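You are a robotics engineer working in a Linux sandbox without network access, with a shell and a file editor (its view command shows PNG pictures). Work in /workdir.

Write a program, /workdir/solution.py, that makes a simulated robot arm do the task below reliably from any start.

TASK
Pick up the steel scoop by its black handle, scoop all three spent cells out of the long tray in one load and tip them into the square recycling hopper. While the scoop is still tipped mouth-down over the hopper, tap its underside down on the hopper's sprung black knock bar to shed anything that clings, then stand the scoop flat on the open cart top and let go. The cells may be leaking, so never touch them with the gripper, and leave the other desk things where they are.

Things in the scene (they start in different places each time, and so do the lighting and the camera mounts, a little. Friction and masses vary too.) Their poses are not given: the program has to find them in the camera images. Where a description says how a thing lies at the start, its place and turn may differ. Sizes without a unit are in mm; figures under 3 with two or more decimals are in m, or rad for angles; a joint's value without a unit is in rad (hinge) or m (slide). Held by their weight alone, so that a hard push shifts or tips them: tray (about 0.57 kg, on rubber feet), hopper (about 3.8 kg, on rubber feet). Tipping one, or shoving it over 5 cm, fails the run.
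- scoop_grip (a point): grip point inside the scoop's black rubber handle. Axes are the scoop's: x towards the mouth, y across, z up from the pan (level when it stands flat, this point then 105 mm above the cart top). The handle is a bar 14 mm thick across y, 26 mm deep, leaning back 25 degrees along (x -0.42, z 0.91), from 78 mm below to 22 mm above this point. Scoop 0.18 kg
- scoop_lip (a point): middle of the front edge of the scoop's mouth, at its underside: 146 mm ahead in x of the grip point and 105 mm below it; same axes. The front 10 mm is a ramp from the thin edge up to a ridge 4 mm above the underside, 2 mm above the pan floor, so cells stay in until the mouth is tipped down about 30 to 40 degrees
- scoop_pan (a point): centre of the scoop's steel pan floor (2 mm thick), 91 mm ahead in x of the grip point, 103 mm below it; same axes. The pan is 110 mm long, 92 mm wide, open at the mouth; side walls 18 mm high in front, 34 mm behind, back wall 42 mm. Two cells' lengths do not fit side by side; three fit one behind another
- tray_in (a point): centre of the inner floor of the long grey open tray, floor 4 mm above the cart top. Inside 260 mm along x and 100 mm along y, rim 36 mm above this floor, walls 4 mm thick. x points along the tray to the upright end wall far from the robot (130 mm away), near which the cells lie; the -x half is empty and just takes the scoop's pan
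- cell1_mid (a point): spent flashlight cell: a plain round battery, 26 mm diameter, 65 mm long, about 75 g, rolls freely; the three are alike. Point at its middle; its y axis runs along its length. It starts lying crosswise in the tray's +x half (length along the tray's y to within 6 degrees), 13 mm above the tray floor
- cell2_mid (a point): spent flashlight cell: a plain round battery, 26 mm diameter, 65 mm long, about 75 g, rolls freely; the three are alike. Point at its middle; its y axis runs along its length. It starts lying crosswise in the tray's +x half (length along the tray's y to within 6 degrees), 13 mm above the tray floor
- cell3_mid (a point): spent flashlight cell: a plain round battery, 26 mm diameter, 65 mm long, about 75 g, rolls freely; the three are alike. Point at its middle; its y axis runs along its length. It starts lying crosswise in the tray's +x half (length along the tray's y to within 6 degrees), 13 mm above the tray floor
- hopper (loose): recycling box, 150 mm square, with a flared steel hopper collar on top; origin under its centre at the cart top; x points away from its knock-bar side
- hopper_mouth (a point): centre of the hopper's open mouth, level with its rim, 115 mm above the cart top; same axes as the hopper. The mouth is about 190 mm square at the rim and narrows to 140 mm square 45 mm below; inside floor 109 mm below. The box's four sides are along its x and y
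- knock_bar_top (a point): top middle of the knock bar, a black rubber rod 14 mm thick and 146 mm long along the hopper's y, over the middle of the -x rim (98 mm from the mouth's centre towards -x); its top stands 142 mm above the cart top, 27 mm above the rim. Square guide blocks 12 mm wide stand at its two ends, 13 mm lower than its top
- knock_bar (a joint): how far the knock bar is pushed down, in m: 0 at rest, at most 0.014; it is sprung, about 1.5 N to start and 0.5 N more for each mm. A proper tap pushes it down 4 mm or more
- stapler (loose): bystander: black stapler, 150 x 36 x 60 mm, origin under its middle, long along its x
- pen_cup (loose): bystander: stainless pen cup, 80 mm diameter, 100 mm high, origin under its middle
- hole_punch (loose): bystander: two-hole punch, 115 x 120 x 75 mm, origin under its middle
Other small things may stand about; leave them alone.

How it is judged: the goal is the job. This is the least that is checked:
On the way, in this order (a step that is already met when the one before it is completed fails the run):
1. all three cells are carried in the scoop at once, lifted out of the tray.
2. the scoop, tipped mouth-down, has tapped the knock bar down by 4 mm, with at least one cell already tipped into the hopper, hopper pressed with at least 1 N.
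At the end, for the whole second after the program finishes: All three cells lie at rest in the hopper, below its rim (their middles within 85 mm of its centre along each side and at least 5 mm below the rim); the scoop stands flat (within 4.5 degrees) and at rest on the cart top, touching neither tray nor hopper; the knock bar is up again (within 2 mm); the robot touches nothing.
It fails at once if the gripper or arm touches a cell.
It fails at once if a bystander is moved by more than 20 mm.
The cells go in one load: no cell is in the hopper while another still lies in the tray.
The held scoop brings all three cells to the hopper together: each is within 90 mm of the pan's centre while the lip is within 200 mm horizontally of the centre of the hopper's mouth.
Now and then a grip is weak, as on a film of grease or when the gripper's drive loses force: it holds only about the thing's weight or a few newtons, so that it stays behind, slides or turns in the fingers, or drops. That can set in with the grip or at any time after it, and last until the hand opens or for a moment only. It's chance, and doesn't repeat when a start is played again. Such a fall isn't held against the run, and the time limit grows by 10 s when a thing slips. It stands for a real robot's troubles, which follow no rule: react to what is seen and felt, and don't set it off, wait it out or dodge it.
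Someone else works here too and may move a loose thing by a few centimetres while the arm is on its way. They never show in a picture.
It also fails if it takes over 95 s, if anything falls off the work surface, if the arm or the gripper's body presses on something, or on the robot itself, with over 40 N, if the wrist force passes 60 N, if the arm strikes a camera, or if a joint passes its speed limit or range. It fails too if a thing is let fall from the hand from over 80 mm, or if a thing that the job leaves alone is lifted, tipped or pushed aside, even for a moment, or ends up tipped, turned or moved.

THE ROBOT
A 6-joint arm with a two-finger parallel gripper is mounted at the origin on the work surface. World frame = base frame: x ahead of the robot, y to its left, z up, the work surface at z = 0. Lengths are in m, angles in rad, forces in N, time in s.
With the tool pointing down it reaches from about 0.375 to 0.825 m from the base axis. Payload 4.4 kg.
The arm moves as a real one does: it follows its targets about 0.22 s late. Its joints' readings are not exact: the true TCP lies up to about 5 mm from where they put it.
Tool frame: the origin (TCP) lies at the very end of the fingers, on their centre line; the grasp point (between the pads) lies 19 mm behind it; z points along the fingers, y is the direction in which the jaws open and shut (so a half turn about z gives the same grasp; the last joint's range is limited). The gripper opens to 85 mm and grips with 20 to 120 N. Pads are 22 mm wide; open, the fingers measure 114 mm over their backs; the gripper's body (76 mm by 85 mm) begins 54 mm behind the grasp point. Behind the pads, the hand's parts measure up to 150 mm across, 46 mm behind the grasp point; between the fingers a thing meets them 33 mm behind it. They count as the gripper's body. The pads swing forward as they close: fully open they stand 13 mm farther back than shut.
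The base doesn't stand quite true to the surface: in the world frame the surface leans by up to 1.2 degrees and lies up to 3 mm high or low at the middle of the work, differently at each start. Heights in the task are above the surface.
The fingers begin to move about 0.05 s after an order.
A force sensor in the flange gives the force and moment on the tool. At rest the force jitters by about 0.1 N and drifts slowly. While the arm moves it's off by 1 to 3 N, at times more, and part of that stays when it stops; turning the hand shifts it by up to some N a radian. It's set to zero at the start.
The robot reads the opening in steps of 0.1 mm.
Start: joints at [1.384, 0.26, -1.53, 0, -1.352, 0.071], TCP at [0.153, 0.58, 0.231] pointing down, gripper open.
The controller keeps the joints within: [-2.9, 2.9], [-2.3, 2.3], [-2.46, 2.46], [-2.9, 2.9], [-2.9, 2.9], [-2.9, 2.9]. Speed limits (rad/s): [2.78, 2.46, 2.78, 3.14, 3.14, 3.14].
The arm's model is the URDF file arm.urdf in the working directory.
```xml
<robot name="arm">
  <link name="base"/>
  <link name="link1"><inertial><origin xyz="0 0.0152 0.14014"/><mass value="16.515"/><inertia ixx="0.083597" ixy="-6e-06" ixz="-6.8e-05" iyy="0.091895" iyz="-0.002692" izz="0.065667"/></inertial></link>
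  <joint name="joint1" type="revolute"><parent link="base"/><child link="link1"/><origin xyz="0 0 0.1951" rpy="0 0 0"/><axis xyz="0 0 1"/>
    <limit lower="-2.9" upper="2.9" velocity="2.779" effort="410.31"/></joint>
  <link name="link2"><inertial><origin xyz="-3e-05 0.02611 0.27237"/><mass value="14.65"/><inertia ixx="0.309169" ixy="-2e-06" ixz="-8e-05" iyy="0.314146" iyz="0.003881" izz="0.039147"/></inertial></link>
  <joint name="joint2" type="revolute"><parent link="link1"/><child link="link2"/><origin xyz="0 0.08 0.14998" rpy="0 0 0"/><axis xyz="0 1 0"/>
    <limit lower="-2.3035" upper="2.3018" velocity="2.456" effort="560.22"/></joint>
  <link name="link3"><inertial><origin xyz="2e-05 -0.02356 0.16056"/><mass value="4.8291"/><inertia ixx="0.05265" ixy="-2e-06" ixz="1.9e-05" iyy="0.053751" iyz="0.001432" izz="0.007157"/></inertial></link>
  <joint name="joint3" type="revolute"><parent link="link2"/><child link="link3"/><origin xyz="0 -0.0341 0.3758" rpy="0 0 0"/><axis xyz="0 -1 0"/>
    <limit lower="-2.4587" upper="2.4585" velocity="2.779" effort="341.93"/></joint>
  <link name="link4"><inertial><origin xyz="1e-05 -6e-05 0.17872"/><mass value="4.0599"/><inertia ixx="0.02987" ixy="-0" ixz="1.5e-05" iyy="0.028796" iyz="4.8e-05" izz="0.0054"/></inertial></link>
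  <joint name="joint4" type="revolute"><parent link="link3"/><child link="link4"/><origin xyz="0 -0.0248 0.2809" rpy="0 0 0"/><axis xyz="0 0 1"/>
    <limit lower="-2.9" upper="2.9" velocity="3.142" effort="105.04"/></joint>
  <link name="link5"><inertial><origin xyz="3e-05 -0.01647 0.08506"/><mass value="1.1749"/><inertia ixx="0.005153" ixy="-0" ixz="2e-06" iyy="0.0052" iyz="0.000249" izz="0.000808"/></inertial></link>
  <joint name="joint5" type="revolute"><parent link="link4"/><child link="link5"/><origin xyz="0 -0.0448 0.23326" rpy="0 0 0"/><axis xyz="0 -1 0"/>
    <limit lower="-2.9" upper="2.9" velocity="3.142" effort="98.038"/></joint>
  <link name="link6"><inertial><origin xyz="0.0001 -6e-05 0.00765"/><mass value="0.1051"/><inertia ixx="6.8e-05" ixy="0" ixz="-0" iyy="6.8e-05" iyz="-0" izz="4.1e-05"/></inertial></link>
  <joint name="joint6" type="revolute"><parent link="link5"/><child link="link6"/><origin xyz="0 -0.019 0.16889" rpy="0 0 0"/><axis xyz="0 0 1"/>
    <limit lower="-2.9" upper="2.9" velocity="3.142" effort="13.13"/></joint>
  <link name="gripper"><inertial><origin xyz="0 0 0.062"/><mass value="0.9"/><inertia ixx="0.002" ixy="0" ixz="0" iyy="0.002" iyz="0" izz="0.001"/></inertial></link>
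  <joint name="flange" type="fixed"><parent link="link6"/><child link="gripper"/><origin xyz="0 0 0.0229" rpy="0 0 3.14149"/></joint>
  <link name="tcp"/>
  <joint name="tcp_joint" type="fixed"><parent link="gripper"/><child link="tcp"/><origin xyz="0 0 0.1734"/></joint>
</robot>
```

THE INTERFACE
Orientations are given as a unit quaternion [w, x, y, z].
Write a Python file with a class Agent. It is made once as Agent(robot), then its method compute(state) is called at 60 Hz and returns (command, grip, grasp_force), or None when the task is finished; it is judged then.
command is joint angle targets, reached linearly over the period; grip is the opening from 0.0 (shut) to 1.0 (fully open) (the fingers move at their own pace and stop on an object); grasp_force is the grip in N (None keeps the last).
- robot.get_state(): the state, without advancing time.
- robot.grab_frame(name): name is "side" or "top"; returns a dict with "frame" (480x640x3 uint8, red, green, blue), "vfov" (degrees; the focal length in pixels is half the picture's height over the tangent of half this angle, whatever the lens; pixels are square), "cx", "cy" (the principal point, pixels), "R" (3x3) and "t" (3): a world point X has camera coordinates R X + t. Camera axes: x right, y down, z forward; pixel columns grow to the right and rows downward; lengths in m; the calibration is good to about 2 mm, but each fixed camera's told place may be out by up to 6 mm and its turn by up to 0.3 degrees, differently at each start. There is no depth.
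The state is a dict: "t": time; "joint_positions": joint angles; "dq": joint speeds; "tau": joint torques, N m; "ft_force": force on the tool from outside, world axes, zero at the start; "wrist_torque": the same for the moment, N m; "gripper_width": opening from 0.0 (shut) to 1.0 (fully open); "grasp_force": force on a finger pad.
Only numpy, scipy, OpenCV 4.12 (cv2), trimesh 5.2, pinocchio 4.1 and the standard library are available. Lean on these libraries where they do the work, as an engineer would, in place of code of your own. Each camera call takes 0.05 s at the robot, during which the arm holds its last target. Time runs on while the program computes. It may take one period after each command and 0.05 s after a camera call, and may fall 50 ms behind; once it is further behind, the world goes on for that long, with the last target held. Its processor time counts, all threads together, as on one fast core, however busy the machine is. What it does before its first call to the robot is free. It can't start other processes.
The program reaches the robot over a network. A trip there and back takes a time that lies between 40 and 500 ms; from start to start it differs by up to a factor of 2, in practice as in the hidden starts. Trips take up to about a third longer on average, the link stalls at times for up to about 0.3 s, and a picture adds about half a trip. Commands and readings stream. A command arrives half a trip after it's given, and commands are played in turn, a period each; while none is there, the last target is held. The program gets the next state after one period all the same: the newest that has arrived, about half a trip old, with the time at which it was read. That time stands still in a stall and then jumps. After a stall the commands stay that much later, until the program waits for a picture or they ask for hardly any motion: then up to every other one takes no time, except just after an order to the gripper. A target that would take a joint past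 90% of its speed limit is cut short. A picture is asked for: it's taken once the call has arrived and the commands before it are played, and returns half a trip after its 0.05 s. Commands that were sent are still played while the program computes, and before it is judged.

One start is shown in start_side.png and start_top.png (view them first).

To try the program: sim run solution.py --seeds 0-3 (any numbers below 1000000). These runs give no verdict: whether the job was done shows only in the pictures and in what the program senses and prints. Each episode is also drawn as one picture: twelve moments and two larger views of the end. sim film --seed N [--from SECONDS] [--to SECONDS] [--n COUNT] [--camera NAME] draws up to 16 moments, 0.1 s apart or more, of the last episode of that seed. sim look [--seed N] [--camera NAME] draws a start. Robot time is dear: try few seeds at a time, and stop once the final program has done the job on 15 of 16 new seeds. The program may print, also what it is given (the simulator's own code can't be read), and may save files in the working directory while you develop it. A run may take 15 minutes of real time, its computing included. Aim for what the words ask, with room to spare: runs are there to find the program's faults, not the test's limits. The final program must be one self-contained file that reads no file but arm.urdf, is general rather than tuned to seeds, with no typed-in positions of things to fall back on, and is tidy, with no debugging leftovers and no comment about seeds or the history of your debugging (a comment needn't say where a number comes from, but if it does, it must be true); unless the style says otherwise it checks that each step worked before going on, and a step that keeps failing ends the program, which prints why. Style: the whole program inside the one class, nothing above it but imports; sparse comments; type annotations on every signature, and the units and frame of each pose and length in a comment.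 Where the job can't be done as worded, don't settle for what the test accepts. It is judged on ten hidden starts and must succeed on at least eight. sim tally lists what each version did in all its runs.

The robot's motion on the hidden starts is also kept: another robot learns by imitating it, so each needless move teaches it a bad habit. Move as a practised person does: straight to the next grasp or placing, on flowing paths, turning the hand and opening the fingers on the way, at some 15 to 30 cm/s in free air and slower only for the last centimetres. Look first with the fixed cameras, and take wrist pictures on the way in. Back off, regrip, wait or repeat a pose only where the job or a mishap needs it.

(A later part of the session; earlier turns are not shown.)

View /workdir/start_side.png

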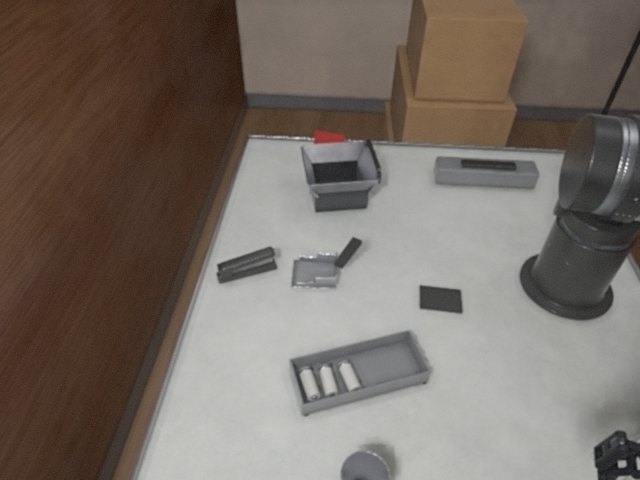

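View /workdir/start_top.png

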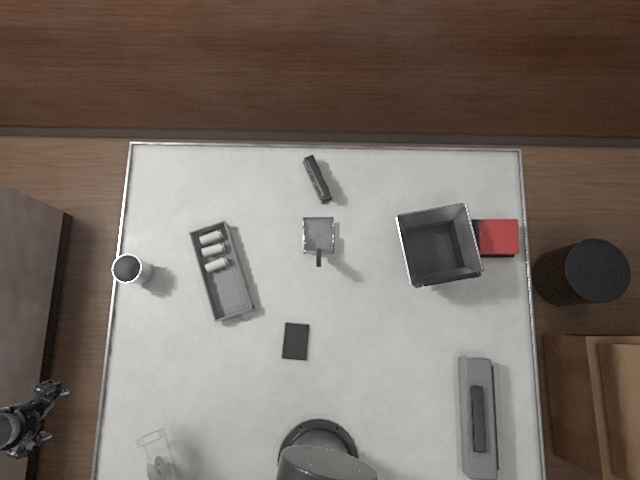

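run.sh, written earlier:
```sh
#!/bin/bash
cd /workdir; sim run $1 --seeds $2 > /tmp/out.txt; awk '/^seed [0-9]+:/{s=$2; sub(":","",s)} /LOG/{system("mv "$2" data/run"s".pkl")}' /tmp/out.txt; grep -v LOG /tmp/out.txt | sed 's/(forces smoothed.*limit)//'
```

```bash
cd /workdir && cat -n solution.py | sed -n 1,400p
```

```bash
cd /workdir && cat -n solution.py | sed -n '401,$p'; ls dev; cat dev/run.sh dev/ed.py dev/w.py
```

```text
     1	import itertools
     2	from types import SimpleNamespace
     3	from typing import Any, Callable, Generator, Sequence
     4	
     5	import cv2
     6	import numpy as np
     7	import pinocchio as pin
     8	from scipy.ndimage import convolve1d
     9	from scipy.optimize import least_squares
    10	from scipy.signal import find_peaks
    11	
    12	
    13	class Agent:
    14	    """Scoops three cells out of the tray, tips them into the hopper, taps the knock bar and puts the scoop down.
    15	
    16	    Units are m, rad, s, N and N m, and poses are in the world frame, unless a comment says otherwise.
    17	    Object frames have the task's axes. Their origins: under the centre of the tray and of the hopper,
    18	    at the cart top; in the centre of the underside of the scoop's pan.
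    19	    """
    20	
    21	    RATE = 60  # Hz
    22	    GRIP_FORCE = 80.0
    23	    OPENING = 0.7  # share of the jaws' stroke
    24	    STROKE = 0.085  # m
    25	    LIP = 0.055  # m, scoop x
    26	    GRIP = (-0.091, 0.0, 0.106)  # m, scoop frame
    27	    HOVER = 0.057  # m above the grasp, where the fingers clear the handle
    28	    FLOOR, ENTRY, END_WALL = 0.004, -0.006, 0.130  # m, tray frame: z of the floor, x where the lip goes in and ends
    29	    BAR, BAR_RADIUS = (-0.098, 0.0, 0.135), 0.007  # m, axis of the knock bar in the hopper frame
    30	    ENTER, SLIDE, CARRY, POUR = np.radians([10.0, 4.0, -10.0, 48.0])  # rad, scoop pitch, mouth-down positive
    31	    LEAD = np.array([-1, 5, 0, -4, -4, -4]) * 1e-3  # s^2: evens out how sluggishly the joints follow
    32	    SILHOUETTE, CONTOUR, CREASE = range(3)
    33	    FAST, NEAR = 0.27, 0.12  # m/s
    34	
    35	    class Failure(Exception):
    36	        """The job can't go on."""
    37	
    38	    class Mishap(Exception):
    39	        """A step went wrong and can be tried again."""
    40	
    41	    def __init__(self, robot: Any) -> None:
    42	        cv2.setNumThreads(1)
    43	        self.robot = robot
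    44	        self.arm = pin.buildModelFromUrdf("arm.urdf")
    45	        self.data = self.arm.createData()
    46	        self.tcp = self.arm.getFrameId("tcp")
    47	        self.bare_hand = self.arm.inertias[6].copy()
    48	
    49	        # Convex parts, inner contours and shaded creases, given in mm in each object's frame.
    50	        box, drum = self.box, self.drum
    51	        collar = np.vstack([box(-73, 73, -73, 73, 70, 70), box(-96, 96, -96, 96, 114, 116)])
    52	        handle = self.apply(self.pose(-0.091, 0, 0.105, pitch=np.radians(-25)), box(-12.3, 12.3, -6.3, 6.3, -77.5, 21.5))
    53	        self.parts = {
    54	            "hopper": [box(-75, 75, -75, 75, 1, 70), collar, box(-104, -92, -73, 73, 129, 141),
    55	                       box(-104, -92, -85, 85, 105, 129)],
    56	            "tray": [np.vstack([box(-135.5, 135.5, -57, 57, 2.5, 2.5), box(-132, 132, -51.5, 51.5, 40, 40)])],
    57	            "scoop": [box(-55, 55, -46, 46, 0, 1), box(-55, 45, 44, 46, 0, 18), box(-55, 45, -46, -44, 0, 18),
    58	                      box(-55, -7, 44, 46, 0, 34), box(-55, -7, -46, -44, 0, 34), box(-55, -53, -46, 46, 0, 42),
    59	                      handle],
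    60	            "handle": [handle],
    61	            "base": [drum(106, 1, 15), drum(80, 15, 300)],
    62	            "hand": [drum(30, -300, -173), drum(37, -173, -130), box(-15, 15, -50, 50, -130, -40)]}
    63	        self.contours = {
    64	            "hopper": [box(-96, 96, -96, 96, 115, 115), box(-69, 69, -69, 69, 70, 70)],
    65	            "tray": [box(-131.5, 131.5, -51.5, 51.5, 40, 40)]}
    66	        self.creases = {"tray": [box(-130.5, 130.5, -50.5, 50.5, 4, 4)]}
    67	        self.trusted = {"base": (0.0, 0.12), "hand": (-0.25, -0.1299)}  # m: the z range in which these two are true to shape
    68	
    69	        self.trim = {"top": self.pose(), "side": self.pose()}  # calibration corrections, camera frames
    70	        self.shift = np.zeros(3)  # m: from where the joints put the TCP to where the cameras see it
    71	        self.cart = self.pose()  # its xy plane is the cart top
    72	        self.things: dict[str, pin.SE3] = {}
    73	        self.views: dict[str, SimpleNamespace] = {}
    74	        self.clutter = np.zeros((0, 2))  # m, cart frame: places that bystanders cover
    75	        self.home = self.perch = self.pose()  # where the scoop first stood, and where it last rested
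    76	        self.held = self.pose()  # the scoop in the TCP frame
    77	        self.holding = self.loaded = self.poured = self.tapped = False
    78	
    79	        self.state: dict[str, Any] = {}
    80	        self.wrench = np.zeros(6)  # smoothed force and moment at the wrist
    81	        self.sag = 0.0  # by how much the moment about the scoop's y axis falls short of that of the hand and its load
    82	        self.drift = 0.0  # the part of the sag that is the sensor's own
    83	        self.target = np.zeros(6)
    84	        self.jaws = 1.0
    85	        self.script = self.run()
    86	
    87	    def compute(self, state: dict[str, Any]) -> tuple[np.ndarray, float, float] | None:
    88	        self.sense(state)
    89	        try:
    90	            next(self.script)
    91	        except StopIteration:
    92	            return None
    93	        except self.Failure as reason:
    94	            print(f"Giving up: {reason}.")
    95	            return None
    96	        return self.target, self.jaws, self.GRIP_FORCE
    97	
    98	    # The job
    99	
   100	    def run(self) -> Generator:
   101	        self.target = np.array(self.state["joint_positions"])
   102	        self.survey()
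   103	        for _ in range(6):
   104	            try:
   105	                if not self.holding:
   106	                    yield from self.pick_up()
   107	                if not self.poured and not self.loaded:
   108	                    rest = yield from self.enter_tray()
   109	                    yield from self.scoop_up(rest)
   110	                if not self.tapped:
   111	                    yield from self.carry()
   112	                    yield from self.pour()
   113	                    yield from self.tap()
   114	                yield from self.put_down()
   115	            except self.Mishap as mishap:
   116	                print(f"{self.state['t']:.1f} s: {mishap}; recovering.")
   117	                yield from self.recover()
   118	            if self.tapped and not self.holding and self.stands_clear():
   119	                if self.hopper_looks_empty():
   120	                    raise self.Failure("no cells are to be seen in the hopper")
   121	                print("The cells are tipped in, the bar is tapped and the scoop stands on the cart.")
   122	                return
   123	        raise self.Failure("too many mishaps")
   124	
   125	    def pick_up(self) -> Generator:
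   126	        self.held, self.jaws = self.choose_grasp(), self.OPENING
   127	        scoop = self.things["scoop"]
   128	        if self.apart(scoop, self.aimed()) > 0.03:
   129	            yield from self.move((self.raised(scoop, 0.1), self.FAST), (self.raised(scoop, self.HOVER), self.FAST))
   130	        self.look()
   131	        self.calibrate_hand()
   132	        self.relocate_scoop()
   133	        scoop = self.perch = self.things["scoop"]
   134	        above = self.raised(scoop, self.HOVER - (0.005 if self.apart(scoop, self.aimed()) > 0.008 else 0.03))
   135	        if not (yield from self.move((above, self.NEAR), (scoop, self.NEAR), blend=0.5, stop=self.pressed(8.0))):
   136	            raise self.Mishap("the fingers met something above the handle")
   137	        self.drift = self.sag
   138	        yield from self.close_fingers()
   139	        self.calibrate_grasp()
   140	        del self.things["scoop"]
   141	        self.holding = True
   142	
   143	    def close_fingers(self) -> Generator:
   144	        for _ in range(6):
   145	            for opening in np.r_[np.linspace(0.42, 0.14, 26), 0.0]:
   146	                self.jaws = opening
   147	                yield
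   148	            yield from self.wait(0.6, self.firm)
   149	            self.look()
   150	            if self.firm():
   151	                return
   152	            if not 0.01 < self.gap() < 0.017:
   153	                raise self.Mishap("the fingers missed the handle")
   154	            print(f"{self.state['t']:.1f} s: the grip is weak; gripping again.")
   155	            self.jaws = self.OPENING
   156	            yield from self.wait(0.8, lambda: self.gap() > 0.035)
   157	        raise self.Failure("the gripper does not hold the handle firmly")
   158	
   159	    def enter_tray(self) -> Generator[None, None, np.ndarray]:
   160	        """Brings the lip to just above the tray floor, behind the cells; gives the wrench out of contact."""
   161	        x, y, z = self.lip_in_tray(self.aimed())
   162	        if self.over_tray(self.aimed()) and z < 0.015:
   163	            yield from self.move((self.in_tray(max(x - 0.01, 0.005), y, 0.008, self.SLIDE), 0.05), stop=self.check_grip)
   164	            yield from self.settle()
   165	            return self.wrench
   166	        yield from self.move((self.lifted(0.09), 0.2), (self.in_tray(self.ENTRY, 0, 0.1, self.ENTER), self.FAST),
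   167	                             (self.in_tray(self.ENTRY, 0, 0.056, self.ENTER), 0.2), stop=self.check_load)
   168	        self.look()
   169	        self.relocate("tray")
   170	        self.check_pose()
   171	        for _ in range(4):
   172	            rest = self.wrench
   173	            if (yield from self.move((self.in_tray(self.ENTRY, 0, 0.054, self.ENTER), 0.08),
   174	                                     (self.in_tray(self.ENTRY, 0, 0.041, self.ENTER), 0.05),
   175	                                     (self.in_tray(self.ENTRY, 0, 0.028, self.ENTER), 0.018),
   176	                                     (self.in_tray(0.004, 0, 0.012, self.SLIDE), 0.035), blend=0.4, stop=self.pressed(3.0))):
   177	                return np.r_[self.wrench[:3], rest[3:]]
   178	            lip, load = self.lip_in_tray(self.felt()), self.load(self.things["tray"], rest)
   179	            if lip[2] < 0.02:
   180	                return rest
   181	            # The moment about the lip tells which rim it stands on.
   182	            side = np.sign(load[3] + self.lever()[2] * load[1])
   183	            print(f"{self.state['t']:.1f} s: the scoop touched the tray's rim; shifting.")
   184	            back = self.in_tray(self.ENTRY, 0, 0.05, self.ENTER)
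   185	            self.things["tray"] *= self.pose(y=-0.004 * side)
   186	            yield from self.move((back, self.NEAR), blend=0.1)
   187	            yield from self.settle()
   188	            self.check_grip()
   189	        raise self.Failure("the scoop does not go into the tray")
   190	
   191	    def scoop_up(self, rest: np.ndarray) -> Generator:
   192	        """Lands the lip on the tray floor and slides it, pressing lightly, until it meets the end wall."""
   193	        tray = self.things["tray"]
   194	        x, y, z = self.lip_in_tray(self.aimed())
   195	        speed, drag, landed, self.drift = 0.0, 0.0, False, self.sag
   196	        for _ in range(8 * self.RATE):
   197	            self.check_grip()
   198	            self.perch = self.in_tray(x, y, 0, 0)
   199	            lip, load, lever = self.lip_in_tray(self.felt()), self.load(tray, rest), self.lever()
   200	            push = (load[4] + lever[0] * load[2]) / lever[2]
   201	            drag += (0.1 if lip[0] < self.END_WALL - 0.009 else 0.02) * (push - drag)
   202	            if lip[0] > self.END_WALL - 0.005 and drag - push > 1.8 or x > self.END_WALL + 0.007:
   203	                self.loaded = True
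   204	                return
   205	            if not landed and load[2] > 2.5:
   206	                landed, z = True, max(z, lip[2] - 0.0005)
   207	            if z < -0.012:
   208	                raise self.Mishap("the lip finds no floor")
   209	            wanted = np.interp(x, [0.1, 0.124], [0.07, 0.009]) if landed else np.interp(x, [0.04, 0.06], [0.03, 0])
   210	            speed += 0.2 * (wanted - speed)
   211	            climb = 0.0004 * np.clip(load[2] - 3.5, -4, 10) if landed else np.interp(z, [0.004, 0.01], [-0.006, -0.014])
   212	            veer = 0.008 * np.clip(load[3] - np.clip(load[3], -0.35, 0.35), -0.5, 0.5)
   213	            x, y, z = np.array([x, y, z]) + np.array([speed, veer, climb]) / self.RATE
   214	            self.target = self.reach(self.in_tray(x, y, z, self.SLIDE), self.target)
   215	            yield
   216	        raise self.Mishap("the scoop did not reach the tray's end wall")
   217	
   218	    def carry(self) -> Generator:
   219	        x, y, z = self.lip_in_tray(self.felt())
   220	        if self.over_tray(self.felt()) and z < 0.02:
   221	            rise = [(self.in_tray(x, y, z + 0.032, self.CARRY), 0.05), (self.in_tray(x - 0.012, y, 0.18, self.CARRY), 0.24)]
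   222	        else:
   223	            rise = [(self.lifted(0.165), 0.2)]
   224	        yield from self.move(*rise, (self.over_bar(0.04, self.CARRY), self.FAST), stop=self.check_load)
   225	        self.look()
   226	        self.relocate("hopper")
   227	        if not self.poured and self.cells_in_tray():
   228	            raise self.Mishap("a cell stayed in the tray")
   229	
   230	    def pour(self) -> Generator:
   231	        self.loaded, self.poured = False, True
   232	        yield from self.move((self.over_bar(0.036, 0.05), self.NEAR), (self.over_bar(0.011, self.POUR), self.NEAR), blend=0.8)
   233	        yield from self.settle()
   234	
   235	    def tap(self) -> Generator:
   236	        for depth in (0.023, 0.03):  # m, the most that the scoop is lowered past the bar's top
   237	            self.check_grip()
   238	            deep, hopper, self.drift = self.pressed(4.2), self.things["hopper"], self.sag
   239	            yield from self.move((self.over_bar(-depth, self.POUR), 0.022), blend=0.2, stop=self.pressed(2.9))
   240	            away = self.pose(*hopper.rotation @ [0.008, 0, 0.018]) * self.aimed()
   241	            for _ in itertools.chain(self.move((away, self.NEAR), blend=0.3), self.wait(0.4, lambda: self.tapped)):
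   242	                self.tapped = self.tapped or deep()
   243	                yield
   244	            if self.tapped:
   245	                return
   246	        raise self.Mishap("the knock bar was not felt")
   247	
   248	    def put_down(self) -> Generator:
   249	        spot, self.drift = self.free_spot(), max(self.drift, self.sag)
   250	        tipped = self.apart(self.aimed(), self.over_bar(0, self.POUR)) < 0.04
   251	        clear = self.over_bar(0.06, 0.35) if tipped else self.lifted(0.165)
   252	        yield from self.move((clear, self.FAST), (self.raised(spot, 0.165), self.FAST), (self.raised(spot, 0.03), self.FAST),
   253	                             (self.raised(spot, 0.008), self.NEAR), blend=0.7, stop=self.check_load)
   254	        pressed = self.pressed(2.0)
   255	
   256	        def touches() -> bool:
   257	            height = spot.actInv(self.felt()).translation[2]
   258	            return height < 0.001 or height < 0.012 and (pressed() or self.sag - self.drift > 0.07)
   259	
   260	        yield from self.move((spot, 0.011), blend=0.1, stop=touches)
   261	        yield from self.wait(0.5, touches)
   262	        yield from self.let_go(spot)
   263	
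   264	    def let_go(self, place: pin.SE3) -> Generator:
   265	        self.holding, self.jaws, self.things["scoop"] = False, self.OPENING, place
   266	        yield from self.wait(1.0, lambda: self.state["gripper_width"] > 0.25)
   267	        yield from self.move((self.raised(self.aimed(), self.HOVER + 0.01), 0.2), blend=0.5)
   268	
   269	    def stands_clear(self) -> bool:
   270	        self.look()
   271	        self.relocate_scoop()
   272	        return self.clearance(self.things["scoop"], clutter=False) > 0.075
   273	
   274	    # Mishaps
   275	
   276	    def firm(self) -> bool:
   277	        return self.state["grasp_force"] > 0.75 * self.GRIP_FORCE and 0.01 < self.gap() < 0.017
   278	
   279	    def check_grip(self) -> None:
   280	        if not self.firm():
   281	            raise self.Mishap("the grip on the handle gave way")
   282	
   283	    def check_load(self) -> None:
   284	        """Raises a mishap if the scoop sags faster than the sensor drifts with time and with the hand's turning."""
   285	        self.check_grip()
   286	        if np.linalg.norm(self.felt().translation - self.perch.translation) < (0.018 if self.loaded else 0.05):
   287	            return
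   288	        twist = pin.computeFrameJacobian(self.arm, self.data, np.asarray(self.state["joint_positions"]), self.tcp) @ self.state["dq"]
   289	        allowed = (0.06 + 0.7 * np.linalg.norm(twist[3:])) / self.RATE
   290	        self.drift += np.clip(self.sag - self.drift, -allowed, allowed)
   291	        if self.sag - self.drift > (0.18 if self.loaded else 0.07):
   292	            raise self.Mishap("the scoop's load does not feel right")
   293	
   294	    def check_pose(self) -> None:
   295	        turn, _ = self.turn_in_hand()
   296	        if abs(turn) > 0.12:
   297	            raise self.Mishap("the scoop has turned in the fingers")
   298	
   299	    def recover(self) -> Generator:
   300	        """Leaves the scoop either held as it should be, or standing where it can be gripped afresh."""
   301	        if not self.holding:
   302	            yield from self.let_go(self.things["scoop"])
   303	            return
   304	        place = self.perch
   305	        if self.apart(self.aimed(), place) > 0.03 or place.actInv(self.aimed()).translation[2] > 0.1:
   306	            place = self.free_spot()
   307	            yield from self.settle()
   308	            if self.gap() > 0.01:
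   309	                near_hopper = self.apart(self.aimed(), self.things["hopper"]) < 0.2
   310	                yield from self.move((self.lifted(0.23 if near_hopper else 0.13), 0.2))
   311	                self.look()
   312	                turn, seen = self.turn_in_hand()
   313	                self.loaded, self.drift = self.loaded and not self.cells_in_tray(), self.sag
   314	                if self.firm() and abs(turn) < 0.08:
   315	                    return
   316	                self.held = self.fk(self.state["joint_positions"]).actInv(seen)
   317	        if self.gap() > 0.01:
   318	            yield from self.lay_down(place)
   319	        else:
   320	            place = self.on_cart(self.felt())
   321	        self.loaded = self.loaded and not self.over_tray(place)
   322	        yield from self.let_go(place)
   323	        self.look()
   324	        if not self.relocate_scoop():
   325	            yield from self.search_scoop()
   326	
   327	    def lay_down(self, place: pin.SE3) -> Generator:
   328	        """Lowers a scoop that may hang askew, as level as the arm can hold it, until it touches."""
   329	        leaning = (place * self.pose(self.LIP, pitch=pitch) * self.pose(-self.LIP) for pitch in np.arange(0.08, 1, 0.08))
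   330	        goal = next((pose for pose in leaning if self.margin(pose * self.held.inverse()) > 0.03), place)
   331	        height = goal.actInv(self.aimed()).translation[2]
   332	        if self.apart(self.aimed(), goal) > 0.03:
   333	            yield from self.move((self.raised(goal, height), 0.2), (self.raised(goal, min(height, 0.085)), 0.2))
   334	            yield from self.settle()
   335	        yield from self.move((self.raised(goal, min(height, 0.016)), 0.03), (self.raised(goal, -0.002), 0.012),
   336	                             blend=0.3, stop=self.pressed(5.0))
   337	
   338	    def search_scoop(self) -> Generator:
   339	        """Swings the arm out of the top camera's way and looks for the scoop anew."""
   340	        high = self.lifted(0.14)
   341	        yield from self.move((high, self.FAST), (self.pose(yaw=0.5) * high, self.FAST))
   342	        self.look()
   343	        self.things["scoop"] = self.find("scoop")["top"]
   344	
   345	    # Planning
   346	
   347	    def choose_grasp(self) -> pin.SE3:
   348	        """The scoop's pose in the TCP frame: as nearly along the handle as leaves the whole job in easy reach."""
   349	        stations = [self.things["scoop"], self.in_tray(0.01, 0, 0, self.SLIDE), self.in_tray(0.13, 0, 0.03, self.CARRY),
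   350	                    self.over_bar(0.04, self.CARRY), self.over_bar(0.03, self.POUR)]
   351	        grasps = [self.pose(*self.GRIP, pitch=np.pi - lean) * self.pose(z=0.019, yaw=np.pi)
   352	                  for lean in np.radians(np.arange(15, -16, -5))]
   353	        return max(grasps, key=lambda grasp: min(0.12, *(self.margin(pose * grasp) for pose in stations))).inverse()
   354	
   355	    def margin(self, tcp: pin.SE3) -> float:
   356	        """How far in rad a TCP pose keeps the joints from their limits and the elbow from stretching out."""
   357	        q = self.ik(tcp, np.array([0.0, 0.3, -1.7, 0.0, -1.1, 0.0]), 15)
   358	        miss = np.linalg.norm(pin.log6(self.fk(q).actInv(tcp)).vector)
   359	        return min((self.arm.upperPositionLimit - abs(q)).min(), -0.3 * q[2] - 0.08) - 100 * miss
   360	
   361	    def midway(self, start: pin.SE3, end: pin.SE3) -> pin.SE3:
   362	        """The scoop's pose halfway, moved out from the base if the arm can't fold that far."""
   363	        middle = pin.SE3(pin.SE3.Interpolate(start, end, 0.5).rotation, (start.translation + end.translation) / 2)
   364	        options = (pin.SE3(middle.rotation, middle.translation * [scale, scale, 1]) for scale in np.arange(1, 1.5, 0.03))
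   365	        return next((pose for pose in options if self.margin(pose * self.held.inverse()) > 0.12), middle)
   366	
   367	    def free_spot(self) -> pin.SE3:
   368	        """A place for the scoop on the open cart top, near where it first stood."""
   369	        spots = [self.home * self.pose(x, y) for x in np.arange(0, 0.05, 0.02) for y in np.arange(-0.06, 0.07, 0.01)]
   370	        return max(spots, key=lambda spot: min(self.clearance(spot), 0.11) - 0.2 * self.apart(spot, self.home))
   371	
   372	    def clearance(self, scoop: pin.SE3, clutter: bool = True) -> float:
   373	        """Distance in m along the cart top from the pan's centre to the tray, the hopper or the clutter."""
   374	        distances = [np.linalg.norm(np.maximum(abs(self.things[name].actInv(scoop).translation[:2]) - half, 0))
   375	                     for name, half in (("tray", (0.136, 0.056)), ("hopper", (0.09, 0.09)))]
   376	        if clutter:
   377	            distances.append(np.hypot(*(self.clutter - self.cart.actInv(scoop).translation[:2]).T).min(initial=1.0))
   378	        return min(distances)
   379	
   380	    def over_tray(self, scoop: pin.SE3) -> bool:
   381	        return bool((abs(self.things["tray"].actInv(scoop).translation[:2]) < (0.11, 0.03)).all())
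   382	
   383	    def lifted(self, height: float) -> pin.SE3:
   384	        """The scoop's aimed pose, raised to at least height m above the cart top."""
   385	        return self.raised(self.aimed(), max(0.0, height - self.cart.actInv(self.aimed()).translation[2]))
   386	
   387	    def in_tray(self, x: float, y: float, z: float, pitch: float) -> pin.SE3:
   388	        """Scoop pose with its lip at (x, y) in the tray frame and z above the tray floor, in m."""
   389	        return self.things["tray"] * self.pose(x, y, self.FLOOR + z, pitch=pitch) * self.pose(-self.LIP)
   390	
   391	    def lip_in_tray(self, scoop: pin.SE3) -> np.ndarray:
   392	        """The lip's place in m, as in_tray takes it."""
   393	        return self.things["tray"].actInv(scoop * self.pose(self.LIP)).translation - [0, 0, self.FLOOR]
   394	
   395	    def over_bar(self, gap: float, pitch: float) -> pin.SE3:
   396	        """Scoop pose with its underside gap m above touching the knock bar."""
   397	        return (self.things["hopper"] * self.pose(*self.BAR) * self.pose(z=gap, pitch=pitch)
   398	                * self.pose(0.015, 0, self.BAR_RADIUS))
   399	
   400	    # Motion and touch
```

```text
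   401	
   402	    def move(self, *legs: tuple[pin.SE3, float], blend: float = 0.6,
   403	             stop: Callable[[], bool | None] | None = None) -> Generator[None, None, bool]:
   404	        """Takes the scoop through (pose, m/s) legs, rounding corners over blend s. False if stopped early."""
   405	        poses, speeds = [self.aimed()], []
   406	        for pose, speed in legs:
   407	            stops = [self.midway(poses[-1], pose), pose] if self.apart(poses[-1], pose) > 0.15 else [pose]
   408	            poses += stops
   409	            speeds += [speed] * len(stops)
   410	        knots = np.array([np.r_[pose.translation, pin.rpy.matrixToRpy(pose.rotation)] for pose in poses])
   411	        knots[:, 3:] = np.unwrap(knots[:, 3:], axis=0)
   412	        spans = [max(np.linalg.norm(leg[:3]) / speed, np.linalg.norm(leg[3:]) / 0.9, 1e-3)
   413	                 for leg, speed in zip(np.diff(knots, axis=0), speeds)]
   414	        times = np.r_[0, np.cumsum(spans)]
   415	        half = round(blend * self.RATE / 2)
   416	        ticks = np.arange(2 - half, times[-1] * self.RATE + half) / self.RATE
   417	        path = np.column_stack([np.interp(ticks, times, column) for column in knots.T])
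   418	        window = np.hanning(2 * half + 1)
   419	        joints = [self.target]
   420	        for point in convolve1d(path, window / window.sum(), axis=0, mode="nearest"):
   421	            joints.append(self.reach(self.pose(*point), joints[-1]))
   422	        accelerations = convolve1d(joints, [1, -2, 1], axis=0, mode="nearest") * self.RATE ** 2
   423	        targets = joints + accelerations * self.LEAD * min(1.0, blend / 0.6) ** 2
   424	        for target in [*targets[1:-1], joints[-1]]:
   425	            if stop and stop():
   426	                return False
   427	            self.target = target
   428	            yield
   429	        return True
   430	
   431	    def reach(self, scoop: pin.SE3, near: np.ndarray) -> np.ndarray:
   432	        q = self.ik(scoop * self.held.inverse(), near, 2)
   433	        if (abs(q) > self.arm.upperPositionLimit - 0.01).any() or q[2] > -0.15:
   434	            raise self.Failure("the work is out of the arm's reach")
   435	        return q
   436	
   437	    def wait(self, seconds: float, until: Callable[[], bool]) -> Generator[None, None, bool]:
   438	        for _ in range(round(seconds * self.RATE)):
   439	            if until():
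   440	                return True
   441	            yield
   442	        return False
   443	
   444	    def settle(self) -> Generator:
   445	        yield from self.wait(0.8, lambda: np.linalg.norm(self.felt().translation - self.aimed().translation) < 0.003)
   446	
   447	    def aimed(self) -> pin.SE3:
   448	        """The scoop's pose by the last command."""
   449	        return self.fk(self.target) * self.held
   450	
   451	    def felt(self) -> pin.SE3:
   452	        """The scoop's pose by the joint readings."""
   453	        return self.fk(self.state["joint_positions"]) * self.held
   454	
   455	    def gap(self) -> float:
   456	        """The opening between the pads in m."""
   457	        return self.STROKE * self.state["gripper_width"]
   458	
   459	    def sense(self, state: dict[str, Any]) -> None:
   460	        """Takes in a reading and compares its moment with that of the hand and what it should be carrying."""
   461	        last, self.state = self.state or state, state
   462	        elapsed = state["t"] - last["t"]
   463	        # Masses in kg and their centres in m in the scoop frame.
   464	        cargo = pin.Inertia(0.18 * self.holding, np.array([-0.025, 0, 0.02]), np.zeros((3, 3)))
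   465	        cargo += pin.Inertia(0.225 * (self.holding and self.loaded), np.array([-0.014, 0, 0.015]), np.zeros((3, 3)))
   466	        self.arm.inertias[6] = self.bare_hand + (self.arm.frames[self.tcp].placement * self.held).act(cargo)
   467	        ddq = np.subtract(state["dq"], last["dq"]) / max(elapsed, 1 / self.RATE)
   468	        pin.rnea(self.arm, self.data, np.asarray(state["joint_positions"]), np.asarray(state["dq"]), ddq)
   469	        across = self.felt().rotation[:, 1]
   470	        expected = -self.data.oMi[6].rotation @ self.data.f[6].angular
   471	        reading = np.r_[state["ft_force"], state["wrist_torque"]]
   472	        self.wrench = self.wrench - np.expm1(-elapsed / 0.035) * (reading - self.wrench)
   473	        self.sag -= np.expm1(-min(elapsed, 0.03) / 0.1) * ((expected - reading[3:]) @ across - self.sag)
   474	
   475	    def pressed(self, force: float) -> Callable[[], bool]:
   476	        """A test of whether the upward force has grown by this much since now."""
   477	        rest = self.wrench[2]
   478	        return lambda: self.wrench[2] - rest > force
   479	
   480	    def lever(self) -> np.ndarray:
   481	        """From the force sensor to the lip in m, along the tray's axes."""
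   482	        sensor = self.fk(self.state["joint_positions"]) * self.arm.frames[self.tcp].placement.inverse()
   483	        return ((self.felt() * self.pose(self.LIP)).translation - sensor.translation) @ self.things["tray"].rotation
   484	
   485	    def load(self, frame: pin.SE3, rest: np.ndarray) -> np.ndarray:
   486	        """Change of force and moment since rest, along the axes of frame."""
   487	        return ((self.wrench - rest).reshape(2, 3) @ frame.rotation).ravel()
   488	
   489	    def fk(self, q: np.ndarray) -> pin.SE3:
   490	        pin.framesForwardKinematics(self.arm, self.data, np.asarray(q))
   491	        return pin.SE3(np.eye(3), self.shift) * self.data.oMf[self.tcp]
   492	
   493	    def ik(self, tcp: pin.SE3, q: np.ndarray, rounds: int) -> np.ndarray:
   494	        for _ in range(rounds):
   495	            error = pin.log6(self.fk(q).actInv(tcp)).vector
   496	            jacobian = pin.computeFrameJacobian(self.arm, self.data, q, self.tcp)
   497	            change = jacobian.T @ np.linalg.solve(jacobian @ jacobian.T + 1e-5 * np.eye(6), error)
   498	            q = q + change / max(1.0, 2.5 * abs(change).max())
   499	        return q
   500	
   501	    # Sight
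   502	
   503	    def look(self) -> None:
   504	        shots = {name: self.robot.grab_frame(name) for name in self.trim}
   505	        self.sense(self.robot.get_state())
   506	        self.views = {}
   507	        for name, shot in shots.items():
   508	            grey = cv2.cvtColor(shot["frame"], cv2.COLOR_RGB2GRAY).astype(np.float32)
   509	            view = SimpleNamespace(grey=cv2.GaussianBlur(grey, (0, 0), 0.6), white=np.percentile(grey[::4, ::4], 90),
   510	                                   focal=len(grey) / 2 / np.tan(np.radians(shot["vfov"]) / 2),
   511	                                   centre=np.array([shot["cx"], shot["cy"]]),
   512	                                   eye=self.trim[name] * pin.SE3(np.array(shot["R"]), np.array(shot["t"])))
   513	            view.border = np.pad(np.zeros(np.subtract(grey.shape, 6), np.uint8), 3, constant_values=1)
   514	            view.arm = self.arm_mask(view)
   515	            self.views[name] = view
   516	
   517	    def survey(self) -> None:
   518	        """Finds the three things, then adjusts them, the cart top and both cameras together."""
   519	        self.look()
   520	        sightings = {}
   521	        for name in ("hopper", "tray", "scoop"):
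   522	            sightings[name] = self.find(name)
   523	            self.things[name] = sightings[name]["top"]
   524	        masks = {name: self.masks(name) for name in self.things}
   525	        masks["base"] = {camera: view.border for camera, view in self.views.items()}
   526	        sightings["base"] = {camera: self.locate("base", self.pose(), [0.016, 0.016, 0, 0, 0, 0], {camera: mask})[0]
   527	                             for camera, mask in masks["base"].items()}
   528	        flat = {name: self.on_cart(pose) for name, pose in self.things.items()}
   529	        told = {name: view.eye for name, view in self.views.items()}
   530	        # Spreads in m and rad: two camera poses, the cart's height and lean, three places and turns.
   531	        spread = np.r_[([0.0025] * 3 + [0.0025] * 3) * 2, 0.002, 0.01, 0.01, [0.05, 0.05, 0.3] * 3]
   532	        middle = self.pose(*np.mean([pose.translation for pose in flat.values()], axis=0))
   533	
   534	        def adopt(x: np.ndarray) -> None:
   535	            change = x * spread
   536	            for (name, view), trim in zip(self.views.items(), change[:12].reshape(2, 6)):
   537	                self.trim[name] = self.pose(*trim)
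   538	                view.eye = self.trim[name] * told[name]
   539	            self.cart = middle * self.pose(0, 0, *change[12:15]) * middle.inverse()
   540	            for name, (dx, dy, turn) in zip(flat, change[15:].reshape(3, 3)):
   541	                self.things[name] = self.cart * flat[name] * self.pose(dx, dy, yaw=turn)
   542	
   543	        def residuals(x: np.ndarray, edges: dict[str, list]) -> np.ndarray:
   544	            adopt(x)
   545	            return np.concatenate([x] + [self.misfit(self.things.get(name, self.pose()), edges[name]) for name in edges])
   546	
   547	        x = np.zeros(len(spread))
   548	        edges = {name: [self.edges(name, pose, 3.0, {camera: masks[name][camera]})[0] for camera, pose in seen.items()]
   549	                 for name, seen in sightings.items()}
   550	        for _ in range(3):
   551	            x = least_squares(residuals, x, args=(edges,), max_nfev=10, ftol=1e-3).x
   552	            adopt(x)
   553	            edges = {name: self.edges(name, self.things.get(name, self.pose()), 2.0, masks[name]) for name in masks}
   554	
   555	        self.home, view = self.things["scoop"], self.views["top"]
   556	        grid = np.mgrid[0.1:1.0:0.005, -0.7:0.7:0.005, 0:1].reshape(3, -1).T.reshape(180, -1, 3)  # m, cart frame
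   557	        taken = ((view.grey < 0.4 * view.white) | (self.cart_mask(view) == 0)) & (self.masks("")["top"] == 0)
   558	        self.clutter = grid[self.sample(taken.astype(np.uint8), self.project(view, self.cart, grid)) > 0][:, :2]
   559	
   560	    def cells_in_tray(self) -> bool:
   561	        """Whether the top picture has a cell's bright band anywhere along the tray's middle."""
   562	        self.relocate("tray")
   563	        view, strip = self.views["top"], np.mgrid[-0.123:0.124:0.003, -0.008:0.009:0.004, 0.02:1].T[0]  # m, tray frame
   564	        pixels = self.project(view, self.things["tray"], strip)
   565	        shades = self.sample(view.grey, pixels).mean(0)[~self.sample(self.masks("tray")["top"], pixels).any(0)]
   566	        if len(shades) < 10:
   567	            return False
   568	        shades = np.pad(shades, 1, "median") / view.white
   569	        return len(find_peaks(shades, height=0.65, prominence=0.2, width=(3, 30))[0]) > 0
   570	
   571	    def hopper_looks_empty(self) -> bool:
   572	        """Whether the top camera sees into the hopper and finds no bright patch of a cell's width there."""
   573	        view = self.views["top"]
   574	        throat = self.project(view, self.things["hopper"], self.box(-63, 63, -63, 63, 70, 70)).round().astype(np.int32)
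   575	        inside = cv2.fillConvexPoly(np.zeros_like(view.arm), cv2.convexHull(throat), 1) > 0
   576	        patches = cv2.morphologyEx(view.grey * inside, cv2.MORPH_TOPHAT, np.ones((23, 23))) > 0.1 * view.white
   577	        print("   hopper", view.arm[inside].mean().round(2), ((view.grey[inside] - np.median(view.grey[inside])) > 0.12 * view.white).sum())
   578	        return not view.arm[inside].any() and patches.sum() < 40
   579	
   580	    def calibrate_hand(self) -> None:
   581	        """Corrects the TCP's place along the scoop's x axis from the hand's outline in the side picture."""
   582	        tcp = self.fk(self.state["joint_positions"])
   583	        seen, share = self.locate("hand", tcp, [0.009, 0, 0, 0, 0, 0], {"side": self.views["side"].border})
   584	        if share > 0.35:
   585	            self.shift += self.felt().rotation[:, 0] * ((seen.translation - tcp.translation) @ self.felt().rotation[:, 0])
   586	
   587	    def calibrate_grasp(self) -> None:
   588	        """The pads have centred the handle, so the scoop now shows how far sideways the hand really is."""
   589	        x, _, z = self.felt().actInv(self.things["scoop"]).translation
   590	        self.held = self.held * self.pose(x, 0, z)
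   591	        felt, masks = self.felt(), self.masks("scoop")
   592	        if self.over_tray(felt):
   593	            return
   594	        seen, share = self.locate("scoop", felt, [0.002, 0.01, 0, 0, 0, 0], masks)
   595	        if self.apart(seen, felt) > 0.004:  # pushed this far, the scoop tips and is caught a little high
   596	            seen, share = self.locate("scoop", seen, [0.002, 0.006, 0.005, 0, 0, 0], masks)
   597	        if share < max(0.3, self.locate("scoop", seen, [0.03, 0.002, 0, 0, 0, 0], masks)[1] - 0.15):
   598	            raise self.Mishap("the scoop is not where the hand should hold it")
   599	        _, y, z = felt.actInv(seen).translation
   600	        self.shift += felt.rotation[:, 1] * y
   601	        self.held = self.held * self.pose(z=z)
   602	
   603	    def turn_in_hand(self) -> tuple[float, pin.SE3]:
   604	        """How far the scoop is seen to have swung mouth-down in the fingers, and its pose then."""
   605	        masks, grip, tries = {"side": self.views["side"].arm}, self.pose(*self.GRIP), []
   606	        for turn in np.radians([0, 10, -10, 20, 30, 40, 50, 60, -20]):
   607	            guess = self.felt() * grip * self.pose(pitch=turn) * grip.inverse()
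   608	            pose, share = self.locate("scoop", guess, [0.005, 0, 0.007, 0, 0.06, 0], masks)
   609	            tries.append((share + 0.15 * (turn == 0), pose))
   610	            if tries[0][0] > 0.65:
   611	                break
   612	        pose = max(tries, key=lambda tried: tried[0])[1]
   613	        return pin.log3(self.felt().actInv(pose).rotation)[1], pose
   614	
   615	    def relocate_scoop(self) -> bool:
   616	        """Updates the standing scoop's pose; False if it is not seen near its last place."""
   617	        scoop = self.things["scoop"]
   618	        if not self.over_tray(scoop):
   619	            return self.relocate("scoop") > 0.45
   620	        self.relocate("tray")
   621	        guess = self.in_tray(np.clip(self.lip_in_tray(scoop)[0], 0.03, 0.1), 0, 0, 0)
   622	        seen, share = self.locate("handle", guess, [0.05, 0.003, 0, 0, 0, 0], {name: view.arm for name, view in self.views.items()})
   623	        if share > 0.45:
   624	            self.things["scoop"] = seen
   625	        return share > 0.45
   626	
   627	    def find(self, name: str) -> dict[str, pin.SE3]:
   628	        """Searches the whole cart top for a thing that stands upright; gives its pose as each camera has it."""
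   629	        # In m: length, width and height of the dark rectangle that shows from above, and how far the origin lies
< truncated lines 230-313 >
...in.SE3:
   714	        """The pose on a grid about guess whose outline lies on the strongest edges; span and stride in m and rad."""
   715	        ranges = [np.arange(-count, count + 1) * size for count, size in zip(np.round(span / stride), stride)]
   716	        grid = np.stack(np.meshgrid(*ranges), -1).reshape(-1, 6).astype(np.float32)
   717	        score, reach = np.zeros(len(grid)), 10 + round(500 * span[:3].max())  # reach in pixels
   718	        slack = np.ones((1, 2 * round(200 * stride[0]) + 1))
   719	        for camera, mask in masks.items():
   720	            view = self.views[camera]
   721	            points, normals, pixels, strength = self.contrast(view, name, guess, reach, mask)
   722	            if not len(points):
   723	                continue
   724	            shifts = np.array([((self.project(view, guess * self.pose(*nudge), points) - pixels) * normals).sum(1)
   725	                               for nudge in 1e-3 * np.eye(6)], np.float32) * 1e3
   726	            votes = cv2.dilate(np.tanh(np.maximum(strength, -0.03) / 0.15), slack)
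   727	            votes[:, [0, -1]] = 0
   728	            index = np.clip(grid @ (2 * shifts) + (2 * reach + 1.5), 0, 4 * reach + 2).astype(np.int32)
   729	            score += votes.take(index + np.arange(len(points), dtype=np.int32) * votes.shape[1]).sum(1)
   730	        return guess * self.pose(*grid[score.argmax()])
   731	
   732	    def edges(self, name: str, pose: pin.SE3, reach: float, masks: dict[str, np.ndarray]) -> list[SimpleNamespace]:
   733	        """For each camera, the picture's edge points within reach pixels of the thing's outline."""
   734	        found, steps = [], np.arange(-reach, reach + 0.1, 0.5)
   735	        for camera, mask in masks.items():
   736	            view = self.views[camera]
   737	            points, normals, pixels, slope = self.contrast(view, name, pose, reach, mask)
   738	            before, at, after = slope[:, :-2], slope[:, 1:-1], slope[:, 2:]
   739	            peaks = np.where((at >= before) & (at > after), np.minimum(at, 0.15), 0) * np.exp(-0.75 * (steps / reach) ** 2)
   740	            best = np.arange(len(points)), peaks.argmax(1)
   741	            before, at, after = before[best], at[best], after[best]
   742	            offset = steps[best[1]] + np.clip(0.25 * (after - before) / np.maximum(2 * at - before - after, 1e-6), -0.25, 0.25)
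   743	            found.append(SimpleNamespace(view=view, points=points, normals=normals, scale=reach / 4,
   744	                                         pixels=pixels + offset[:, None] * normals,
   745	                                         weight=np.clip((at - 0.015) / 0.05, 0, 1) * (peaks[best] > 0)))
   746	        return found
   747	
   748	    def offsets(self, pose: pin.SE3, edge: SimpleNamespace) -> np.ndarray:
   749	        return ((self.project(edge.view, pose, edge.points) - edge.pixels) * edge.normals).sum(1)
   750	
   751	    def misfit(self, pose: pin.SE3, edges: list[SimpleNamespace]) -> np.ndarray:
   752	        """Residuals whose squares are the Cauchy loss of the outline's offsets."""
   753	        scaled = np.concatenate([self.offsets(pose, edge) / edge.scale for edge in edges])
   754	        return 0.5 * np.concatenate([edge.weight for edge in edges]) * np.sign(scaled) * np.sqrt(np.log1p(scaled ** 2))
   755	
   756	    def contrast(self, view: SimpleNamespace, name: str, pose: pin.SE3, reach: float, mask: np.ndarray) -> tuple[np.ndarray, ...]:
   757	        """Outline points, their normals and pixels, and each one's edge strength at half-pixel steps across it."""
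   758	        points, normals, kinds = self.outline(view, name, pose, mask)
   759	        pixels = self.project(view, pose, points)
   760	        steps = np.arange(-reach - 2.5, reach + 2.6, 0.5)
   761	        across, along = pixels[:, None] + steps[:, None] * normals[:, None], normals[:, None, ::-1] * [0.7, -0.7]
   762	        profile = sum(self.sample(view.grey, across + side * along, cv2.INTER_CUBIC) for side in (-1, 1))
   763	        profile /= profile.max(1, keepdims=True) + 20
   764	        slope = profile[:, 5:-3] - profile[:, 3:-5]
   765	        valley = 0.6 * (profile[:, 8:] + profile[:, :-8] - 2 * profile[:, 4:-4])
   766	        return points, normals, pixels, np.choose(kinds[:, None], [slope, abs(slope), valley])
   767	
   768	    def outline(self, view: SimpleNamespace, name: str, pose: pin.SE3, mask: np.ndarray) -> tuple[np.ndarray, ...]:
   769	        """Visible outline points (m, object frame), their outward normals in the picture, and their kinds."""
   770	        points, normals, kinds, hulls = [], [], [], []
   771	        groups = self.parts[name], self.contours.get(name, []), self.creases.get(name, [])
   772	        for kind, part in [(kind, part) for kind, group in enumerate(groups) for part in group]:
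   773	            corners = self.project(view, pose, part)
   774	            first = cv2.convexHull(corners.astype(np.float32), returnPoints=False).ravel()
   775	            last = np.roll(first, -1)
   776	            sides = corners[last] - corners[first]
   777	            lengths = np.hypot(*sides.T) + 1e-9
   778	            outward = sides[:, ::-1] * [1, -1] / lengths[:, None]
   779	            hulls.append((kind, outward.T, (outward * corners[first]).sum(1)))
   780	            counts = (lengths / 2.5).astype(int)
   781	            side = np.repeat(np.arange(len(counts)), counts)
   782	            share = (np.cumsum(counts)[side] - np.arange(len(side)) - 0.5) / counts[side]
   783	            points.append(part[first[side]] + share[:, None] * (part[last] - part[first])[side])
   784	            normals.append(outward[side])
   785	            kinds.append(np.full(len(side), kind))
   786	        points, normals, kinds = map(np.concatenate, (points, normals, kinds))
   787	        pixels = self.project(view, pose, points)
   788	
   789	        def within(wanted: int, gap: float) -> np.ndarray:
   790	            return np.any([((pixels + gap * normals) @ outward < bound).all(1) & (kind == wanted)
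   791	                           for kind, outward, bound in hulls], axis=0)
   792	
   793	        covered = within(self.SILHOUETTE, 2.0)
   794	        keep = np.choose(kinds, [~(covered | within(self.SILHOUETTE, 0.3)), covered, within(self.CONTOUR, 1.0)])
   795	        low, high = self.trusted.get(name, (-np.inf, np.inf))
   796	        keep &= (self.sample(mask, pixels, cv2.INTER_NEAREST) == 0) & (low < points[:, 2]) & (points[:, 2] < high)
   797	        return points[keep], normals[keep], kinds[keep]
   798	
   799	    def masks(self, name: str) -> dict[str, np.ndarray]:
   800	        """For each camera, the pixels taken by the arm and by the things other than this one."""
   801	        others = {**self.things, **({"scoop": self.felt()} if self.holding else {})}
   802	        others.pop(name, None)
   803	        masks = {camera: view.arm.copy() for camera, view in self.views.items()}
   804	        for (camera, view), (other, pose) in itertools.product(self.views.items(), others.items()):
   805	            for part in self.parts[other]:
   806	                hull = cv2.convexHull(self.project(view, pose, part).round().astype(np.int32))
   807	                cv2.polylines(cv2.fillConvexPoly(masks[camera], hull, 1), [hull], True, 1, 5)
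   808	        return masks
   809	
   810	    def arm_mask(self, view: SimpleNamespace) -> np.ndarray:
   811	        tcp, joints = self.fk(self.state["joint_positions"]), self.data.oMi
   812	        # Capsules: frame, the two ends in that frame and the radius, in m.
   813	        capsules = [(joints[2], (0, 0.03, 0), (0, 0.03, 0.376), 0.095), (joints[3], (0, -0.025, 0), (0, -0.025, 0.28), 0.075),
   814	                    (joints[4], (0, 0, 0), (0, 0, 0.22), 0.055), (joints[5], (0, 0.1, 0), (0, 0.01, 0), 0.056),
   815	                    (tcp, (0, 0, -0.33), (0, 0, -0.115), 0.044), (tcp, (0, -0.05, -0.07), (0, 0.05, -0.07), 0.026)]
   816	        finger = self.gap() / 2 + 0.006
   817	        capsules += [(tcp, (0, side * (finger + 0.015), -0.06), (0, side * finger, -0.01), 0.018) for side in (-1, 1)]
   818	        mask = view.border.copy()
   819	        for frame, start, end, radius in capsules:
   820	            centres = np.linspace(start, end, 10)
   821	            for pixel, depth in zip(self.project(view, frame, centres), self.apply(view.eye * frame, centres)[:, 2]):
   822	                if depth > 0.1:
   823	                    cv2.circle(mask, pixel.round().astype(int).tolist(), round(view.focal * radius / depth), 1, -1)
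   824	        return mask
   825	
   826	    @staticmethod
   827	    def cart_mask(view: SimpleNamespace) -> np.ndarray:
   828	        bright = cv2.morphologyEx((view.grey > 0.65 * view.white).astype(np.uint8), cv2.MORPH_OPEN, np.ones((7, 7)))
   829	        patch = max(cv2.findContours(bright, cv2.RETR_EXTERNAL, cv2.CHAIN_APPROX_SIMPLE)[0], key=cv2.contourArea)
   830	        return cv2.fillConvexPoly(np.zeros_like(bright), cv2.convexHull(patch), 1)
   831	
   832	    # Geometry
   833	
   834	    def on_cart(self, pose: pin.SE3) -> pin.SE3:
   835	        """The pose that stands flat on the cart top under this one."""
   836	        local = self.cart.actInv(pose)
   837	        return self.cart * self.pose(*local.translation[:2], yaw=pin.rpy.matrixToRpy(local.rotation)[2])
   838	
   839	    def raised(self, pose: pin.SE3, height: float) -> pin.SE3:
   840	        return self.pose(z=height) * pose
   841	
   842	    @staticmethod
   843	    def apart(one: pin.SE3, other: pin.SE3) -> float:
   844	        """Horizontal distance in m."""
   845	        return float(np.hypot(*(one.translation - other.translation)[:2]))
   846	
   847	    def project(self, view: SimpleNamespace, frame: pin.SE3, points: np.ndarray) -> np.ndarray:
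   848	        """Pixels of points given in m in frame."""
   849	        seen = self.apply(view.eye * frame, points)
   850	        return seen[..., :2] / seen[..., 2:] * view.focal + view.centre
   851	
   852	    @staticmethod
   853	    def sample(picture: np.ndarray, pixels: np.ndarray, mode: int = cv2.INTER_LINEAR) -> np.ndarray:
   854	        if not len(pixels):
   855	            return np.zeros(pixels.shape[:-1], picture.dtype)
   856	        places = pixels.astype(np.float32).reshape(len(pixels), -1, 2)
   857	        return cv2.remap(picture, places, None, mode, borderMode=cv2.BORDER_REPLICATE).reshape(pixels.shape[:-1])
   858	
   859	    @staticmethod
   860	    def pose(x: float = 0, y: float = 0, z: float = 0, roll: float = 0, pitch: float = 0, yaw: float = 0) -> pin.SE3:
   861	        return pin.SE3(pin.rpy.rpyToMatrix(float(roll), float(pitch), float(yaw)), np.array([x, y, z], float))
   862	
   863	    @staticmethod
   864	    def apply(pose: pin.SE3, points: np.ndarray) -> np.ndarray:
   865	        return points @ pose.rotation.T + pose.translation
   866	
   867	    @staticmethod
   868	    def box(*bounds: float) -> np.ndarray:
   869	        """Corners in m of the box with these x, y and z bounds in mm."""
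   870	        return np.unique(list(itertools.product(bounds[:2], bounds[2:4], bounds[4:])), axis=0) / 1000
   871	
   872	    @staticmethod
   873	    def drum(radius: float, low: float, high: float) -> np.ndarray:
   874	        """Corners in m of the cylinder about z with this radius and these z bounds in mm."""
   875	        turns = np.linspace(0, 2 * np.pi, round(radius / 2), endpoint=False)
   876	        return np.array([(radius * np.cos(turn), radius * np.sin(turn), z) for turn in turns for z in (low, high)]) / 1000
base.py
cl.py
det.py
dist.py
dump.py
ed.py
grab.py
hand.py
hand2.py
inj_a.py
inj_b.py
inj_c.py
inj_d.py
inj_e.py
inj_f.py
lag.py
lat.py
m.py
m2.py
m3.py
mom.py
off.py
p1.py
plot.py
probe.py
prof.py
pv.py
rel.py
res.py
run.sh
sh.py
sysid.py
tr.py
trk.py
vis.py
w.py
#!/bin/bash
cd /workdir; sim run $1 --seeds $2 > /tmp/out.txt; awk '/^seed [0-9]+:/{s=$2; sub(":","",s)} /LOG/{system("mv "$2" data/run"s".pkl")}' /tmp/out.txt; grep -v LOG /tmp/out.txt | sed 's/(forces smoothed.*limit)//'
s=open('/workdir/solution.py').read()
def rep(a,b):
    global s
    assert s.count(a)==1,(s.count(a),a); s=s.replace(a,b)
def fn(name,new):
    global s
    import re
    a=s.index(f'    def {name}('); m=re.search(r'\n    (def |@|# [A-Z])',s[a:]); s=s[:a]+new.strip('\n')+'\n'+s[a+m.start():]
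def save(): open('/workdir/solution.py','w').write(s)
import sys,pickle,os; sys.path.insert(0,'/workdir')
import numpy as np, pinocchio as pin
ns={}; exec(compile(open('/workdir/solution.py').read(),'solution.py','exec'),ns)
class Rec:
    def __init__(s,r): s.r=r; s.last={}
    def grab_frame(s,n): s.last[n]=s.r.grab_frame(n); return s.last[n]
    def get_state(s): return s.r.get_state()
class Agent(ns['Agent']):
    def __init__(s,robot):
        super().__init__(Rec(robot)); s.log=[]; s.pics=[]; s.notes={}
    def vec(s,T): return np.r_[T.translation,pin.rpy.matrixToRpy(T.rotation)]
    def look(s):
        super().look(); f=sys._getframe(1)
        s.pics.append(dict(s.robot.last,st=s.state,tag=f.f_code.co_name,now=s.felt().homogeneous,held=s.held.homogeneous,holding=s.holding,shift=s.shift.copy(),things={k:v.homogeneous for k,v in s.things.items()}))
    def turn_in_hand(s):
        r=super().turn_in_hand(); print('  turn %.1f'%np.degrees(r[0]),(s.felt().actInv(r[1]).translation*1e3).round(1),'shift',(s.shift*1e3).round(1),'lean',np.degrees(pin.rpy.matrixToRpy(s.held.rotation))[1].round()); return r
    def carry(s):
        print('  wall at',(s.lip_in_tray(s.felt())*1e3).round(1)); yield from super().carry()
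    def check_load(s):
        d=s.drift; super().check_load()
        if d!=s.drift: k='sag%d%d'%(s.loaded,s.poured); s.notes[k]=max(s.notes.get(k,-1),round(float(s.sag-s.drift),3))
    def tap(s):
        f=s.wrench[2]; p=0; sag=(s.sag-s.drift); z=None
        for _ in super().tap():
            p=max(p,s.wrench[2]-f)
            if z is None and p>2: z=(s.felt().translation-s.over_bar(0,s.POUR).translation)[2]*1e3
            yield
        print('  tap peak %.1f at %.1f sag %.3f'%(p,z or 99,sag))
    def compute(s,st):
        try: r=super().compute(st)
        except Exception:
            import traceback; print(traceback.format_exc()); r=None
        g=s.script.gi_yieldfrom; tag=g.gi_code.co_name[:5]+str(g.gi_frame.f_lineno) if g and g.gi_frame else ''
        ex=np.r_[s.lip_in_tray(s.felt())]*1e3 if 'tray' in s.things else np.zeros(3)
        s.log.append(dict(st,cmd=s.vec(s.aimed()),pos=s.vec(s.felt()),q=s.target,tag=tag,lip=ex,extra=np.clip(ex-[130,0,0],-10,10),sag=(s.sag-s.drift),jaws=s.jaws))
        if r is None or len(s.log)%1200==0 and 0:
            f='data/r_%d.pkl'%round(abs(s.pics[0]['top']['t']).sum()*1e5%1e5); pickle.dump((s.log,s.pics,s.notes),open(f,'wb')); print('LOG',f); print('  ',{k:v for k,v in s.notes.items() if k!='walls'})
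        return r
```

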